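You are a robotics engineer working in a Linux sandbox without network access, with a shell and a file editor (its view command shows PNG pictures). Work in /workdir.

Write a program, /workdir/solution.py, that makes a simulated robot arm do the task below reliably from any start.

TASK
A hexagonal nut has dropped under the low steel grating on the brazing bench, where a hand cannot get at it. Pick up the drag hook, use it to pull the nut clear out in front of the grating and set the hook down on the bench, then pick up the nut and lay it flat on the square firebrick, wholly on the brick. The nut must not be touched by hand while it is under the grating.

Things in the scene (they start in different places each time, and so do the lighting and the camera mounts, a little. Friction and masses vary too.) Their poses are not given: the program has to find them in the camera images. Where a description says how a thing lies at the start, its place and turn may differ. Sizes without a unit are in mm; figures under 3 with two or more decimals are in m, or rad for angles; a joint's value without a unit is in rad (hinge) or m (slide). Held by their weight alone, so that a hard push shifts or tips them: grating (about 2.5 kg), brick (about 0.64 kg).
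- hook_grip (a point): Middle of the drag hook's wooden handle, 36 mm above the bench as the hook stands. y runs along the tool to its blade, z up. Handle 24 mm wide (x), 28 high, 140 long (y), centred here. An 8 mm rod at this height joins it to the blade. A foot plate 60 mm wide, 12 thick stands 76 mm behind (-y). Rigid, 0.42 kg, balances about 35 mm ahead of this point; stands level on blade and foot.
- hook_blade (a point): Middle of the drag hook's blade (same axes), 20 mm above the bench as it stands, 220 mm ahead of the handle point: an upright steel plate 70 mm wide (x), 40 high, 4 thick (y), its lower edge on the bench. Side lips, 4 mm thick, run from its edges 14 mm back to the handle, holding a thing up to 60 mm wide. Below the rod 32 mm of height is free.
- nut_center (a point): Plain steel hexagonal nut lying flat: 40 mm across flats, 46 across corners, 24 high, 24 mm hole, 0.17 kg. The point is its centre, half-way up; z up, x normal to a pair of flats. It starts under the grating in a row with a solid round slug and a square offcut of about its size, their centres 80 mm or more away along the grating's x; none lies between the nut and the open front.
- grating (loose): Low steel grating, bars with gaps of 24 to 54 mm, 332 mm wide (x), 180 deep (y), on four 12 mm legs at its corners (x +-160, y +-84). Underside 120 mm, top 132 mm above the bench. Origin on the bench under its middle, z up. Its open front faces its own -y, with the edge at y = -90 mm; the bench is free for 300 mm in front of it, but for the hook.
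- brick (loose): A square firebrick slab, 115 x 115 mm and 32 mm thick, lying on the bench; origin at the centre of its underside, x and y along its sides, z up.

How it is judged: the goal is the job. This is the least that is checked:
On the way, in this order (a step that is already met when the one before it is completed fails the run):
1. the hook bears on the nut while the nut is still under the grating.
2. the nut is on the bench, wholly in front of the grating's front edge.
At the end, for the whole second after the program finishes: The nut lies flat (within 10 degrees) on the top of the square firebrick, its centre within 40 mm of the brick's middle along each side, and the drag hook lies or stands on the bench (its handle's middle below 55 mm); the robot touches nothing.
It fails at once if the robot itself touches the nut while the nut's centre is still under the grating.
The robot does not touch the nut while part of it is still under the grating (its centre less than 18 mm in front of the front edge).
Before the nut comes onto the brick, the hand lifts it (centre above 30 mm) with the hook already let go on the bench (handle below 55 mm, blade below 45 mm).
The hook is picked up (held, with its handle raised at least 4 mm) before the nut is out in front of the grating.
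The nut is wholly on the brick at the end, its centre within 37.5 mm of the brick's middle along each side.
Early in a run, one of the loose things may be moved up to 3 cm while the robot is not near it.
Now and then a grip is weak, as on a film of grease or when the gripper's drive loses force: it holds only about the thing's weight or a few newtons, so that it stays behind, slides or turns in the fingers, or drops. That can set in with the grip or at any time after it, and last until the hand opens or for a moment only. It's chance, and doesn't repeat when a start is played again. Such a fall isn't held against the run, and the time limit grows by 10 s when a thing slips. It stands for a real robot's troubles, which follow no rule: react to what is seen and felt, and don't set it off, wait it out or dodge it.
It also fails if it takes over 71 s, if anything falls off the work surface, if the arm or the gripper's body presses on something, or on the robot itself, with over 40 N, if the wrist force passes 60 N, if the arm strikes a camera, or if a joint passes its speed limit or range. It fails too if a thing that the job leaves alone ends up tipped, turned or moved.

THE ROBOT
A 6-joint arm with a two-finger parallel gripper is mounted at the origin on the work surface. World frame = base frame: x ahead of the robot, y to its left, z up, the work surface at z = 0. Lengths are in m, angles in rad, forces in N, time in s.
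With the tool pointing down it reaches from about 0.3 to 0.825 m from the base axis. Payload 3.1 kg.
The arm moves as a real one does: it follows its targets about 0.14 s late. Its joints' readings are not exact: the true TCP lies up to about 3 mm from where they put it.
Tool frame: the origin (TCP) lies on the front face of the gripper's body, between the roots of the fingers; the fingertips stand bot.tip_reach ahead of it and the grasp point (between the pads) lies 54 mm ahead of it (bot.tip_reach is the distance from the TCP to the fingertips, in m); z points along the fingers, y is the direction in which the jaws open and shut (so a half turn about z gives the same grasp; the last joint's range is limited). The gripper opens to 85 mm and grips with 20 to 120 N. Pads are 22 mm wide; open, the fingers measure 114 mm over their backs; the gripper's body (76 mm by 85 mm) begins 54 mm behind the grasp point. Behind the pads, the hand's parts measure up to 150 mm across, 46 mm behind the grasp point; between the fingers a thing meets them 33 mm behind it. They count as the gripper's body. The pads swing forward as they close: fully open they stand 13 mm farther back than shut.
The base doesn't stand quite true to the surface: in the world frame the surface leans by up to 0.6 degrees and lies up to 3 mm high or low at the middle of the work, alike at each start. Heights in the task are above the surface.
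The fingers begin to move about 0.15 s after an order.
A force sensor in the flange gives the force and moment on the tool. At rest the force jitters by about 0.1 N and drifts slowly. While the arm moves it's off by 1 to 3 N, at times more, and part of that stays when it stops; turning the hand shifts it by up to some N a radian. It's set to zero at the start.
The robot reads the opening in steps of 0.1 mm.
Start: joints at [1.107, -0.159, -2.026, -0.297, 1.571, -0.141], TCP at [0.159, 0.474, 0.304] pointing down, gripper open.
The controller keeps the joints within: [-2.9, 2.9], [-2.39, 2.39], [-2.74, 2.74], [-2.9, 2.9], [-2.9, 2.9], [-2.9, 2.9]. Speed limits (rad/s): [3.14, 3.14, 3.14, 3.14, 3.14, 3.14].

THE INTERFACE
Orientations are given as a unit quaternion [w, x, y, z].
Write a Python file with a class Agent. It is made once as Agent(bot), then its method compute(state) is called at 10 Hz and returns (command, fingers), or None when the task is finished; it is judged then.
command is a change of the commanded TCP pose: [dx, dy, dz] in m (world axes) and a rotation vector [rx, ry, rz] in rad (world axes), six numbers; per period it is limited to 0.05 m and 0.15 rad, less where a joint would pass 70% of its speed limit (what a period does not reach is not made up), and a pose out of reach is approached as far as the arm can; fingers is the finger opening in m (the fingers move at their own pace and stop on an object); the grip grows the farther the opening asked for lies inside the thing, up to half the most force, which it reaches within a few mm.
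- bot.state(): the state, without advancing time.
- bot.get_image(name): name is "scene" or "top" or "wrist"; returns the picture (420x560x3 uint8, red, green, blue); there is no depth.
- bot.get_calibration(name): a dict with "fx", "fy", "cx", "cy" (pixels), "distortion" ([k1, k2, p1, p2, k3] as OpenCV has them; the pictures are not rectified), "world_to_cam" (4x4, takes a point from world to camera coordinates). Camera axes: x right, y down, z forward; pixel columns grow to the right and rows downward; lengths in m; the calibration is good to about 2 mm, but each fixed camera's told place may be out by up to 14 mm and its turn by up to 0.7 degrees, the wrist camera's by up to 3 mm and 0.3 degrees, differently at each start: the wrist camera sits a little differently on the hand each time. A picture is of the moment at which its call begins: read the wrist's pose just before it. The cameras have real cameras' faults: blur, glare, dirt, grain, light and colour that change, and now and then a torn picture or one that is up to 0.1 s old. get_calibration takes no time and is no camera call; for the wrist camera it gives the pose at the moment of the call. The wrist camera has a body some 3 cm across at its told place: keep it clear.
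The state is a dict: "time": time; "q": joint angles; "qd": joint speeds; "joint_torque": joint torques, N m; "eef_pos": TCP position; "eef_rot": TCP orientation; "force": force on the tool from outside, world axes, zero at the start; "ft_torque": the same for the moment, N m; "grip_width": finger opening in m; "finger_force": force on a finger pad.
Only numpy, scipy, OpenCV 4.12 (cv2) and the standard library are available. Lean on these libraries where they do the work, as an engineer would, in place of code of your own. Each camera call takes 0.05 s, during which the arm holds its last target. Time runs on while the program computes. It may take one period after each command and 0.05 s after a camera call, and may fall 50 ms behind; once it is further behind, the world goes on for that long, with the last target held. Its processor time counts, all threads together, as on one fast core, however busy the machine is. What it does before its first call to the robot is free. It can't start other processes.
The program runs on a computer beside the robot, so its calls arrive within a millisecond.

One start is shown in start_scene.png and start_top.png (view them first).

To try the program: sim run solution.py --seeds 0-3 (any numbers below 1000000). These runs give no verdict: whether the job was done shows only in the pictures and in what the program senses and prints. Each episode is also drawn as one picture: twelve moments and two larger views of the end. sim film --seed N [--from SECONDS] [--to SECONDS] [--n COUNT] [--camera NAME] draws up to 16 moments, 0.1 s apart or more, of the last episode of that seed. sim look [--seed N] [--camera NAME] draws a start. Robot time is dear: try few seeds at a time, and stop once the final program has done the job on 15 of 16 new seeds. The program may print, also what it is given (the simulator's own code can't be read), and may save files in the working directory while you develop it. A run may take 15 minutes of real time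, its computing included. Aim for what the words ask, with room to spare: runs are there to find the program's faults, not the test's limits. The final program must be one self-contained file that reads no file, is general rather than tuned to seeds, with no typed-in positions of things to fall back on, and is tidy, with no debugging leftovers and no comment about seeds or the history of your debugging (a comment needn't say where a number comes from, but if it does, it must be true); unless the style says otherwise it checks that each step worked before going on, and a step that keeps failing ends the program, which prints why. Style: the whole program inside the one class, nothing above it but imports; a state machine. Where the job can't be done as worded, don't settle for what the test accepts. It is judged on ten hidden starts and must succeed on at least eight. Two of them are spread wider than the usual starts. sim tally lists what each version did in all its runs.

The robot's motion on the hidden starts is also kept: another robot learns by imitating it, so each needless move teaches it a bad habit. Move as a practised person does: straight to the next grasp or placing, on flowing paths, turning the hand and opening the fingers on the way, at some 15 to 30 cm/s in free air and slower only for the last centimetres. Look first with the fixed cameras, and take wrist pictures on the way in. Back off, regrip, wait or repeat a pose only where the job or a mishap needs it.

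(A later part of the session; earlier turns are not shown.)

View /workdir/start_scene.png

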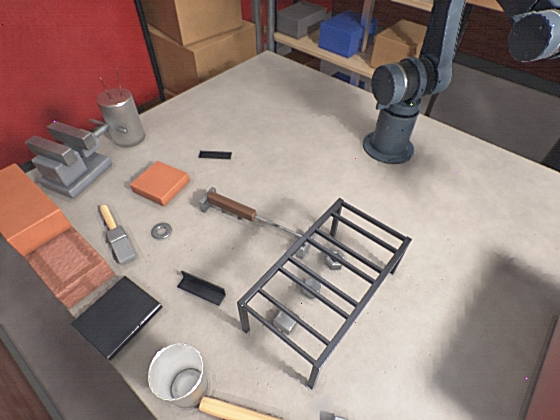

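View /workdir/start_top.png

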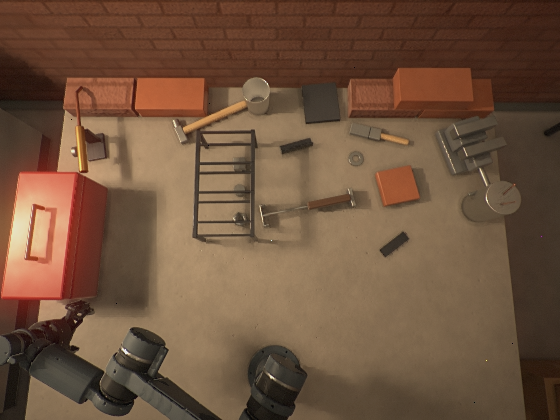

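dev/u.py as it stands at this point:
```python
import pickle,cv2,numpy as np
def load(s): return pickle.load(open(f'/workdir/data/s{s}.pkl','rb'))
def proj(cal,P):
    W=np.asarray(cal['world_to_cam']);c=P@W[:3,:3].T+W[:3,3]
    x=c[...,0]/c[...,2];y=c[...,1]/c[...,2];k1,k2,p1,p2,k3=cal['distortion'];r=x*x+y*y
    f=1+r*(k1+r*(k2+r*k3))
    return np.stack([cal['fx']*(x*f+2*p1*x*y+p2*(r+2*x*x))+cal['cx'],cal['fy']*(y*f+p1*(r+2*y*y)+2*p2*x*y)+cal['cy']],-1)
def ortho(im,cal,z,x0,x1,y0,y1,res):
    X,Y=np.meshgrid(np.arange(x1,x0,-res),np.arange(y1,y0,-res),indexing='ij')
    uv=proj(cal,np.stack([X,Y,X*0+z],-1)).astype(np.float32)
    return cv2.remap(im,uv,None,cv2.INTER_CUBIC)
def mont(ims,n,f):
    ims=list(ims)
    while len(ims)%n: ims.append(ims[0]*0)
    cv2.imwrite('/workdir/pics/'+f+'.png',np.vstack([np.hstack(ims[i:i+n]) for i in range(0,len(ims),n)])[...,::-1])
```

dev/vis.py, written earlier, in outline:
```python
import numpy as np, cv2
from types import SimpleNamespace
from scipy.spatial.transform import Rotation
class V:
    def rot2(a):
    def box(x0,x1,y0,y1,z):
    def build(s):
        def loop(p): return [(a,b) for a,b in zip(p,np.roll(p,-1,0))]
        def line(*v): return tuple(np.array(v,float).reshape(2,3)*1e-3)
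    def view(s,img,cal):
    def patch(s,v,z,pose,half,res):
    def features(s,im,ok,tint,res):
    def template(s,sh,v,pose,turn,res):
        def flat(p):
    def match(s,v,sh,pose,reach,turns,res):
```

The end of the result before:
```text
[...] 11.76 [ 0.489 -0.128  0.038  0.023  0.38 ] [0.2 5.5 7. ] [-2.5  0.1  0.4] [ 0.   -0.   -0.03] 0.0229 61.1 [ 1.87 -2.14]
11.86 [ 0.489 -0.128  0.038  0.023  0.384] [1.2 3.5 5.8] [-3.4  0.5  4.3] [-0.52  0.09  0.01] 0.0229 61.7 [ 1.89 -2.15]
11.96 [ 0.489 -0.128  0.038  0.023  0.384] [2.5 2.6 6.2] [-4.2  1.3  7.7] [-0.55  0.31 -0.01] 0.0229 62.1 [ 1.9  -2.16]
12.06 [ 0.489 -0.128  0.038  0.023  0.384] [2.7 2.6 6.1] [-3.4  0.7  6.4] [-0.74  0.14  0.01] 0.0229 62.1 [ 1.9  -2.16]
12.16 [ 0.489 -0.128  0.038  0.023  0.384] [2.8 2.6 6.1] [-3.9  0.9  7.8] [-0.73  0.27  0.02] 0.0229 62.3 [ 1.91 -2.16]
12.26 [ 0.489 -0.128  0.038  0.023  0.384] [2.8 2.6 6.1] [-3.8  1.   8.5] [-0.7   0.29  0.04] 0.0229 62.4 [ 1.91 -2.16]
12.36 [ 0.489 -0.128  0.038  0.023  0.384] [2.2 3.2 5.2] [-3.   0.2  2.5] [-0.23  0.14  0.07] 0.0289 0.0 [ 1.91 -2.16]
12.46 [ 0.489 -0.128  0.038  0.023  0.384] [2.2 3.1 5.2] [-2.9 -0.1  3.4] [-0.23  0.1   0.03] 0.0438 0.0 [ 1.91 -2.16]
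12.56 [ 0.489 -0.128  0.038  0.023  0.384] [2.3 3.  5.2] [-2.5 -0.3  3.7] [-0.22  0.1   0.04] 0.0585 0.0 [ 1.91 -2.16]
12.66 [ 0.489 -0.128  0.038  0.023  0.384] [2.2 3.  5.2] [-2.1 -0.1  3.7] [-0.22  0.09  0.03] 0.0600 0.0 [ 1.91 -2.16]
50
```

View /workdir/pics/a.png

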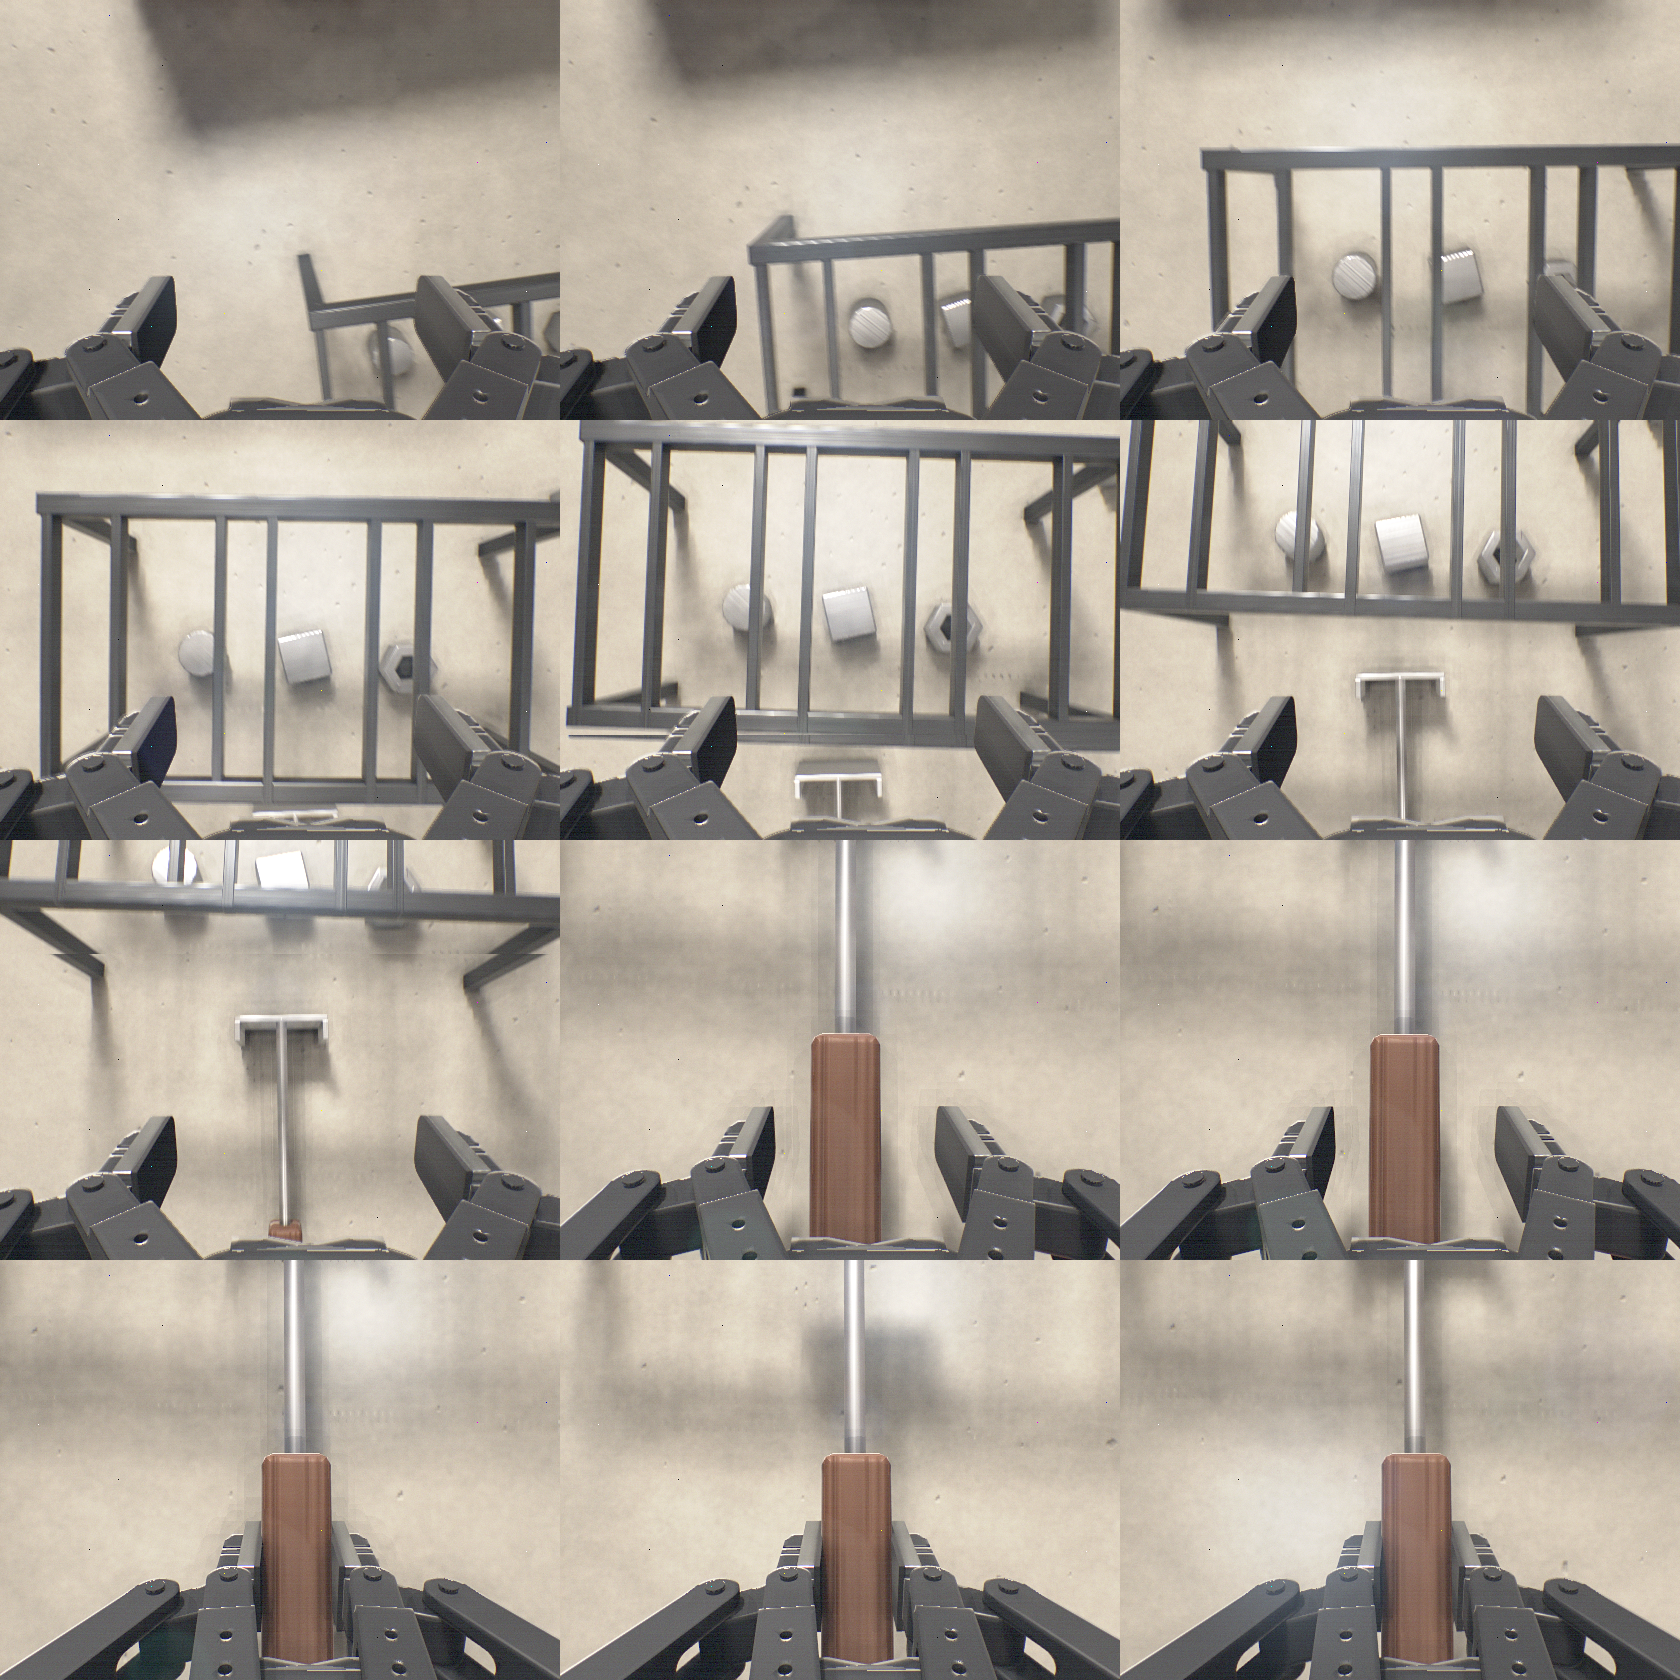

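```bash
cd /workdir; cat > dev/t3.py <<'E'
from u import *;from vis import *;import time
cv2.setNumThreads(1)
np.set_printoptions(precision=1,suppress=True,linewidth=200)
s=V();s.build();PO=pickle.load(open('/workdir/data/poses.pkl','rb'))
def loop(p): return [(a,b) for a,b in zip(p,np.roll(p,-1,0))]
def hexa(f,z): a=np.radians(np.arange(30,390,60));return np.c_[np.cos(a)*f/3**.5,np.sin(a)*f/3**.5,a*0+z]
s.N=SimpleNamespace(z=.024,edges=loop(hexa(.04,.024))+loop(hexa(.024,.024)),areas=[hexa(.024,.024)],tint='dark',rim=.005)
K=[1e3,1e3,57.3];A=[]
for k in (0,2):
    log,pics=pickle.load(open(f'/workdir/data/p{k}.pkl','rb'));g,h,b=PO[k];g[2]=(g[2]+1.57)%np.pi-1.57
    print(g*K,h*K)
    for n,st,c,im in pics:
        if n=='wrist' and not 1.6<st['time']<7.1: continue
        v=s.view(im,c);t=time.time()
        G,sg=s.match(v,s.G,g,.04,np.radians(np.arange(-4,5,2)),.0025);t1=time.time()
        N,sn=s.match(v,s.N,G,(.135,.05),np.radians(np.arange(-10,61,10)),.00125);t2=time.time()
        S=s.S.max(0);j=np.unravel_index(S.argmax(),S.shape);S[max(0,j[0]-25):j[0]+25,max(0,j[1]-25):j[1]+25]=0
        H,sh=s.match(v,s.H,h,.04,np.radians(np.arange(-4,5,2)),.002)
        print(n,'%.2f'%st['time'],G*K,'%.2f'%sg,N*K,'%.2f/%.2f'%(sn,S.max()),s.rot2(-G[2])@(N-G)[:2]*1e3,H*K,'%.2f'%sh,np.diff([t,t1,t2,time.time()])*1e3)
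for k in range(16):
    d=load(k);o=[]
    for n in ('top','scene'):
        v=s.view(d[n][0],d[n+'_cal']);g=PO[k][0].copy();g[2]=(g[2]+1.57)%np.pi-1.57
        G,sg=s.match(v,s.G,g,.04,np.radians(np.arange(-4,5,2)),.0025)
        N,sn=s.match(v,s.N,G,(.135,.05),np.radians(np.arange(-10,61,10)),.0015)
        S=s.S.max(0);j=np.unravel_index(S.argmax(),S.shape);S[max(0,j[0]-25):j[0]+25,max(0,j[1]-25):j[1]+25]=0
        o+=[s.rot2(-G[2])@(N-G)[:2]*1e3,'%.2f/%.2f'%(sn,S.max())]
    print(k,*o)
E
python3 dev/t3.py
```

View /workdir/pics/film_18_2.png

```text
[496.6 192.5  -2.8] [ 478.6 -168.     0.2]
top 0.00 [496.6 192.7  -2.7] 0.80 [582.  168.9  25.8] 0.34/0.22 [ 86.4 -19.8] [ 478.9 -167.5    0.1] 0.70 [26.  22.4 24.6]
scene 0.05 [480.9 189.4  -2.3] 0.88 [567.9 165.5  34.2] 0.49/0.28 [ 87.9 -20.3] [ 470.7 -170.     1.8] 0.67 [25.2 22.8 25.6]
wrist 1.66 [491.9 195.6  -1.1] 0.12 [523.2 197.7  28.2] 0.40/0.26 [31.2  2.7] [ 506.5 -161.9   -1.8] 0.00 [27.3 26.4 24.7]
wrist 1.81 [488.9 192.   -2.1] 0.15 [578.3 168.4  28.9] 0.51/0.30 [ 90.2 -20.2] [ 482.5 -144.    -3.8] 0.00 [28.9 22.8 25.2]
wrist 1.96 [491.2 193.3  -1. ] 0.22 [581.1 169.6  35.8] 0.37/0.28 [ 90.3 -22.1] [ 482.5 -140.     4.2] 0.00 [25.3 21.3 24.4]
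wrist 2.11 [491.1 192.9  -0.9] 0.30 [580.8 171.4  31.8] 0.33/0.29 [ 90. -20.] [ 504.4 -127.9    1.9] 0.00 [25.1 21.7 24. ]
wrist 2.26 [491.7 192.6  -1.1] 0.36 [570.  190.2  29.9] 0.29/0.27 [78.4 -1. ] [ 464.1 -128.    -2.6] 0.05 [25.7 22.1 24.2]
wrist 2.41 [491.3 192.6  -1.2] 0.37 [571.4 198.9 -11.2] 0.29/0.27 [79.9  8.1] [ 455.6 -134.1   -1.4] 0.08 [23.8 21.7 24.1]
wrist 2.56 [490.9 192.6  -1.3] 0.47 [495.9 153.5   8.9] 0.32/0.26 [  5.9 -39. ] [ 471.  -150.2   -1.5] 0.08 [24.8 22.5 25.6]
wrist 2.71 [490.9 191.6  -1.9] 0.58 [578.3 167.5  30.6] 0.41/0.34 [ 88.1 -21.3] [ 496.7 -149.9   -1.7] 0.08 [27.5 25.9 25.2]
wrist 2.86 [491.1 191.3  -1.6] 0.64 [578.  167.4  29.5] 0.41/0.31 [ 87.6 -21.5] [ 478.2 -167.8    0.7] 0.08 [27.5 22.9 25.2]
wrist 3.01 [490.9 191.   -1.8] 0.65 [578.3 167.5  30.6] 0.45/0.32 [ 88.1 -20.6] [ 484.6 -167.7    1.9] 0.10 [26.  22.5 23.9]
wrist 3.16 [490.3 188.1  -1.4] 0.64 [578.3 167.7  30.4] 0.57/0.33 [ 88.5 -18.2] [ 486.2 -172.7    2.2] 0.12 [25.2 21.8 23.5]
wrist 3.31 [490.8 190.3  -2.1] 0.57 [578.2 167.8  28.5] 0.49/0.36 [ 88.2 -19.3] [ 486.9 -154.5   -0. ] 0.16 [24.3 21.5 24.7]
wrist 3.46 [489.7 190.3  -1.1] 0.54 [578.1 168.1  29.2] 0.48/0.34 [ 88.8 -20.5] [ 486.7 -154.5    0.1] 0.17 [25.3 20.9 23.3]
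wrist 3.61 [490.9 188.9  -2.3] 0.44 [578.  168.3  29.2] 0.50/0.32 [ 87.8 -17.2] [ 487.1 -154.5    0.1] 0.20 [20.8 15.4 17.9]
wrist 3.76 [491.2 188.8  -2.3] 0.36 [577.9 168.5  28.8] 0.47/0.26 [ 87.5 -16.8] [ 487.1 -157.5    0. ] 0.22 [18.7 15.5 18.1]
wrist 3.91 [489.4 188.1  -0.8] 0.27 [577.8 168.8  30.8] 0.46/0.33 [ 88.7 -18. ] [ 502.1 -157.2    4.2] 0.26 [18.8 15.3 18.5]
wrist 4.06 [489.4 187.8  -0.8] 0.18 [395.3 190.5  39.7] 0.29/0.21 [-94.1   1.4] [ 492.6 -160.7    2. ] 0.24 [19.2 16.9 22.2]
wrist 4.21 [488.8 185.   -1.3] 0.10 [493.7 140.3  18.4] 0.40/0.34 [  5.9 -44.6] [ 492.4 -155.8    2.1] 0.33 [19.8 16.1 18.4]
wrist 4.36 [501.3 152.2  -1. ] 0.03 [489.8 137.3   8.4] 0.35/0.26 [-11.3 -15.1] [ 491.7 -156.3    2.2] 0.40 [20.8 17.9 19.8]
wrist 4.51 [534.4 198.2  -4.8] 0.00 [642.8 139.   17.1] 0.04/0.00 [112.9 -50. ] [ 491.5 -156.2    2.2] 0.46 [20.6 16.4 19. ]
wrist 4.66 [454.7 154.5  -6.8] 0.00 [503.6  98.3  30.3] 0.07/0.05 [ 55.2 -50. ] [ 491.4 -156.2    2. ] 0.48 [19.9 16.3 18.8]
wrist 4.81 [454.7 154.5  -6.8] 0.00 [570.5  90.4   4. ] 0.01/0.01 [122.5 -50. ] [ 491.  -157.4    2.2] 0.51 [19. 16. 18.]
wrist 4.96 [454.7 154.5  -6.8] 0.00 [314.8 120.7 -16.8] 0.00/0.00 [-135.  -50.] [ 490.8 -157.4    2.2] 0.42 [19.5 15.8 18.6]
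wrist 5.11 [454.7 154.5  -6.8] 0.00 [314.8 120.7 -16.8] 0.00/0.00 [-135.  -50.] [ 489.2 -127.9    1.9] 0.45 [18.9 15.9 19.8]
wrist 5.26 [454.7 154.5  -6.8] 0.00 [314.8 120.7 -16.8] 0.00/0.00 [-135.  -50.] [ 490.5 -157.4    2.2] 0.41 [19.6 15.7 18.6]
wrist 5.41 [454.7 154.5  -6.8] 0.00 [314.8 120.7 -16.8] 0.00/0.00 [-135.  -50.] [ 490.4 -157.2    2.1] 0.42 [19.3 15.7 18.7]
wrist 5.96 [454.7 154.5  -6.8] 0.00 [314.8 120.7 -16.8] 0.00/0.00 [-135.  -50.] [ 490.5 -157.3    2.1] 0.39 [19.2 15.3 18.2]
top 6.01 [496.6 192.7  -2.7] 0.79 [582.  168.9  25.5] 0.33/0.22 [ 86.3 -19.8] [ 489.1 -155.8    0.1] 0.41 [19.1 15.7 18.2]
scene 6.06 [480.8 189.3  -2.3] 0.89 [568.7 165.7  33.2] 0.50/0.30 [ 88.7 -20. ] [ 480.2 -154.2    1.7] 0.47 [19.1 16.1 19.3]
wrist 6.71 [454.7 154.5  -6.8] 0.00 [314.8 120.7 -16.8] 0.00/0.00 [-135.  -50.] [ 490.4 -157.3    2.1] 0.32 [18.9 15.6 19.1]
wrist 6.86 [454.7 154.5  -6.8] 0.00 [314.8 120.7 -16.8] 0.00/0.00 [-135.  -50.] [ 490.5 -157.4    2. ] 0.32 [20.7 16.6 18.5]
wrist 7.01 [454.7 154.5  -6.8] 0.00 [314.8 120.7 -16.8] 0.00/0.00 [-135.  -50.] [ 490.5 -157.3    1.9] 0.32 [19.6 15.3 18.5]
top 9.26 [496.7 192.7  -2.7] 0.80 [582.1 169.1  25.6] 0.33/0.22 [ 86.4 -19.6] [ 503.4 -154.6    0.2] 0.28 [19.  15.5 18.5]
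scene 9.31 [480.8 189.5  -2.3] 0.89 [568.2 165.4  35. ] 0.47/0.27 [ 88.3 -20.6] [ 453.2 -181.2    2.1] 0.36 [19.4 15.7 18.3]
top 12.66 [496.6 192.7  -2.7] 0.80 [582.  169.1  25.4] 0.32/0.22 [ 86.4 -19.6] [ 492.9 -156.5    0.1] 0.34 [19.2 15.9 18.9]
scene 12.71 [480.8 189.3  -2.3] 0.89 [568.5 165.7  35.4] 0.51/0.28 [ 88.6 -20. ] [ 484.6 -155.6    2.2] 0.44 [19.4 16.3 18.6]
[549.4 351.9  -3.1] [ 505.5 -186.1  340.8]
top 0.00 [549.5 352.   -3.2] 0.62 [549.4 334.2  39.6] 0.40/0.23 [  1.  -17.8] [ 505.8 -186.5  341. ] 0.63 [18.3 15.5 18.9]
scene 0.05 [531.7 356.3  -3.3] 0.83 [537.6 333.4  37.5] 0.35/0.27 [  7.3 -22.5] [ 498.7 -174.3  341.3] 0.65 [18.5 15.8 19.3]
wrist 1.75 [546.6 343.1  -3.5] 0.24 [549.9 323.9  47. ] 0.42/0.28 [  4.5 -19. ] [ 454.6 -210.7  336.8] 0.00 [21.2 17.2 21. ]
wrist 1.90 [539.3 349.9  -3.6] 0.30 [542.9 325.6 -13.6] 0.34/0.24 [  5.1 -24. ] [ 454.6 -210.7  336.8] 0.00 [21.6 15.7 18.5]
wrist 2.05 [539.2 349.9  -3.9] 0.38 [668.8 338.7  25.9] 0.29/0.25 [130.1  -2.3] [ 454.6 -210.7  336.8] 0.00 [18.6 15.4 19.6]
wrist 2.20 [539.7 349.9  -3.6] 0.37 [542.3 325.9 -13.6] 0.46/0.25 [  4.1 -23.8] [ 454.6 -210.7  336.8] 0.00 [19.4 15.3 18.4]
wrist 2.35 [539.1 349.6  -3.9] 0.40 [541.  326.  -13.9] 0.73/0.24 [  3.5 -23.5] [ 454.6 -210.7  336.8] 0.00 [19.2 15.2 17.5]
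wrist 2.50 [539.3 348.1  -3.5] 0.47 [541.2 325.6 -13.5] 0.76/0.29 [  3.2 -22.3] [ 454.6 -210.7  336.8] 0.00 [18.3 15.3 18.1]
wrist 2.65 [539.2 347.7  -3.5] 0.52 [541.3 325.8  46.9] 0.75/0.27 [  3.4 -21.7] [ 454.6 -210.7  336.8] 0.00 [18.5 14.9 18. ]
wrist 2.80 [539.4 348.1  -3.5] 0.50 [541.5 325.5  46.6] 0.82/0.22 [  3.5 -22.4] [ 454.6 -210.7  336.8] 0.00 [18.5 15.9 17.9]
wrist 2.95 [539.2 342.4  -2.8] 0.49 [541.9 322.4  46. ] 0.86/0.22 [  3.7 -19.9] [ 454.6 -210.7  336.8] 0.00 [19.1 15.4 18.6]
wrist 3.10 [539.2 345.3  -2.8] 0.48 [541.5 325.2 -12.8] 0.80/0.21 [  3.3 -20. ] [ 454.6 -210.7  336.8] 0.00 [19.3 15.3 18. ]
wrist 3.25 [539.1 346.   -3.1] 0.41 [541.1 325.6  46.7] 0.84/0.23 [  3.  -20.2] [ 454.6 -210.7  336.8] 0.00 [18.7 15.  18.1]
wrist 3.40 [539.  345.6  -3. ] 0.34 [540.7 326.1  46.2] 0.91/0.21 [  2.8 -19.4] [ 459.9 -195.6  340.8] 0.00 [18.4 15.  18. ]
wrist 3.55 [539.  345.4  -2.9] 0.30 [540.9 326.3  46.6] 0.96/0.29 [  2.9 -19. ] [ 503.3 -143.   341.2] 0.06 [18.6 15.5 19.3]
wrist 3.70 [539.  345.   -3.2] 0.21 [541.2 326.3 -13.2] 0.85/0.24 [  3.2 -18.6] [ 492.  -153.1  344.8] 0.08 [18.8 14.8 18. ]
wrist 3.85 [538.  345.3  -3.3] 0.11 [540.9 326.9  46.6] 0.35/0.23 [  4.  -18.2] [ 492.4 -177.2  344.8] 0.07 [18.5 15.1 17.5]
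wrist 4.00 [538.6 343.6  -3.4] 0.07 [540.7 325.7  48.6] 0.33/0.26 [  3.1 -17.7] [ 461.1 -192.1  339. ] 0.07 [18.2 15.7 18.4]
wrist 4.15 [561.9 339.6  -3.8] 0.04 [540.9 325.7 -13.8] 0.45/0.24 [-20.  -15.3] [ 500.3 -188.9  341. ] 0.10 [18.4 14.9 18.1]
wrist 4.30 [554.3 311.6   0.9] 0.01 [438.4 288.5  20.5] 0.23/0.23 [-116.3  -21.4] [ 507.  -191.3  342.8] 0.11 [18.6 14.9 18.9]
wrist 4.45 [531.  335.4  -7.1] 0.00 [441.  296.3 -17.1] 0.17/0.09 [-84.4 -50. ] [ 499.3 -191.7  340.6] 0.14 [18.9 15.  17.7]
wrist 4.60 [507.3 314.2  -7.1] 0.00 [451.2 275.8  29.9] 0.08/0.06 [-50.9 -45.1] [ 493.7 -188.9  338.8] 0.19 [19.3 16.2 17.4]
wrist 4.75 [507.3 314.2  -7.1] 0.00 [400.1 277.2  22.5] 0.02/0.00 [-101.8  -50. ] [ 498.9 -192.1  340.8] 0.22 [18.1 15.3 18.6]
wrist 4.90 [507.3 314.2  -7.1] 0.00 [367.1 281.3 -17.1] 0.00/0.00 [-135.  -50.] [ 498.6 -192.7  340.8] 0.22 [18.5 15.1 18.5]
wrist 5.05 [507.3 314.2  -7.1] 0.00 [367.1 281.3 -17.1] 0.00/0.00 [-135.  -50.] [ 498.7 -192.5  340.8] 0.20 [18.1 15.6 18. ]
wrist 5.20 [507.3 314.2  -7.1] 0.00 [367.1 281.3 -17.1] 0.00/0.00 [-135.  -50.] [ 499.  -192.2  340.7] 0.27 [18.7 15.2 18.5]
wrist 5.35 [507.3 314.2  -7.1] 0.00 [367.1 281.3 -17.1] 0.00/0.00 [-135.  -50.] [ 499.3 -191.   340.6] 0.32 [18.9 15.7 18.3]
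wrist 5.50 [507.3 314.2  -7.1] 0.00 [367.1 281.3 -17.1] 0.00/0.00 [-135.  -50.] [ 499.2 -191.3  340.6] 0.38 [18.5 15.2 18.8]
wrist 5.65 [507.3 314.2  -7.1] 0.00 [367.1 281.3 -17.1] 0.00/0.00 [-135.  -50.] [ 498.9 -192.5  340.5] 0.38 [21.7 17.4 20.2]
wrist 5.80 [507.3 314.2  -7.1] 0.00 [367.1 281.3 -17.1] 0.00/0.00 [-135.  -50.] [ 498.1 -195.2  340.3] 0.28 [19.8 20.2 24.8]
wrist 5.95 [507.3 314.2  -7.1] 0.00 [367.1 281.3 -17.1] 0.00/0.00 [-135.  -50.] [ 501.6 -196.   342.6] 0.26 [24.9 21.3 25.1]
wrist 6.10 [507.3 314.2  -7.1] 0.00 [367.1 281.3 -17.1] 0.00/0.00 [-135.  -50.] [ 508.  -174.2  342.4] 0.27 [25.8 20.4 24.7]
wrist 6.65 [507.3 314.2  -7.1] 0.00 [367.1 281.3 -17.1] 0.00/0.00 [-135.  -50.] [ 516.6 -147.6  342.5] 0.29 [25.7 20.8 24.1]
top 6.70 [549.5 351.9  -3.2] 0.61 [550.8 334.4  45.1] 0.37/0.21 [  2.3 -17.4] [ 505.8 -186.   341.1] 0.32 [18.6 16.  21.7]
scene 6.75 [531.8 356.3  -3.3] 0.83 [537.6 333.4  37.4] 0.35/0.27 [  7.1 -22.5] [ 504.5 -158.3  341.1] 0.59 [22.  17.4 21.7]
top 9.95 [549.5 352.   -3.3] 0.61 [549.8 334.3  44.8] 0.41/0.22 [  1.3 -17.6] [ 522.8 -184.2  340.8] 0.27 [25.  18.  19.4]
scene 10.00 [531.8 356.3  -3.3] 0.84 [537.5 333.4  37.4] 0.35/0.27 [  7.  -22.5] [ 479.4 -194.5  341. ] 0.60 [20.5 17.6 20.1]
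top 13.35 [549.5 351.9  -3.2] 0.61 [549.6 334.3  46.7] 0.38/0.21 [  1.1 -17.6] [ 503.6 -189.6  339.2] 0.33 [20.1 17.  20.3]
scene 13.40 [531.8 356.3  -3.3] 0.83 [537.6 333.4  37.3] 0.35/0.27 [  7.1 -22.5] [ 498.1 -177.5  340.9] 0.53 [26.2 21.5 25.1]
0 [ 86.3 -19.6] 0.30/0.21 [ 87.7 -19.9] 0.47/0.30
1 [  0.1 -30.6] 0.56/0.29 [ -8.1 -32. ] 0.52/0.31
2 [  1.9 -18. ] 0.40/0.22 [  7.6 -22.6] 0.35/0.26
3 [ 89.2 -21.9] 0.42/0.24 [ 87.7 -21.5] 0.56/0.22
4 [-91.1 -11.6] 0.79/0.23 [-94.3 -12.8] 0.64/0.22
5 [-2.9 -6.4] 0.71/0.23 [-4.1 -9.1] 0.35/0.29
6 [-87.4 -36.8] 0.65/0.21 [-86.6 -35.3] 0.55/0.21
7 [ 86.6 -23.7] 0.48/0.23 [ 86.2 -25.2] 0.37/0.23
8 [ -5.  -21.1] 0.43/0.19 [ -2.3 -23.4] 0.33/0.30
9 [-86.9  -7.3] 0.79/0.27 [100.1 -36. ] 0.36/0.26
10 [ 90.2 -34.5] 0.51/0.21 [ 93.2 -37.2] 0.68/0.27
11 [ 91.4 -26.6] 0.36/0.21 [ 91.6 -31. ] 0.52/0.25
12 [-88.9 -29.9] 0.61/0.30 [-88.7 -33. ] 0.43/0.26
13 [-92.9  -6.7] 0.85/0.30 [-94.3 -10.5] 0.35/0.24
14 [  0.5 -19.9] 0.71/0.29 [ -1.2 -20.5] 0.43/0.21
15 [ 1.3 -6.5] 0.79/0.31 [-1.1 -8.9] 0.49/0.31
```

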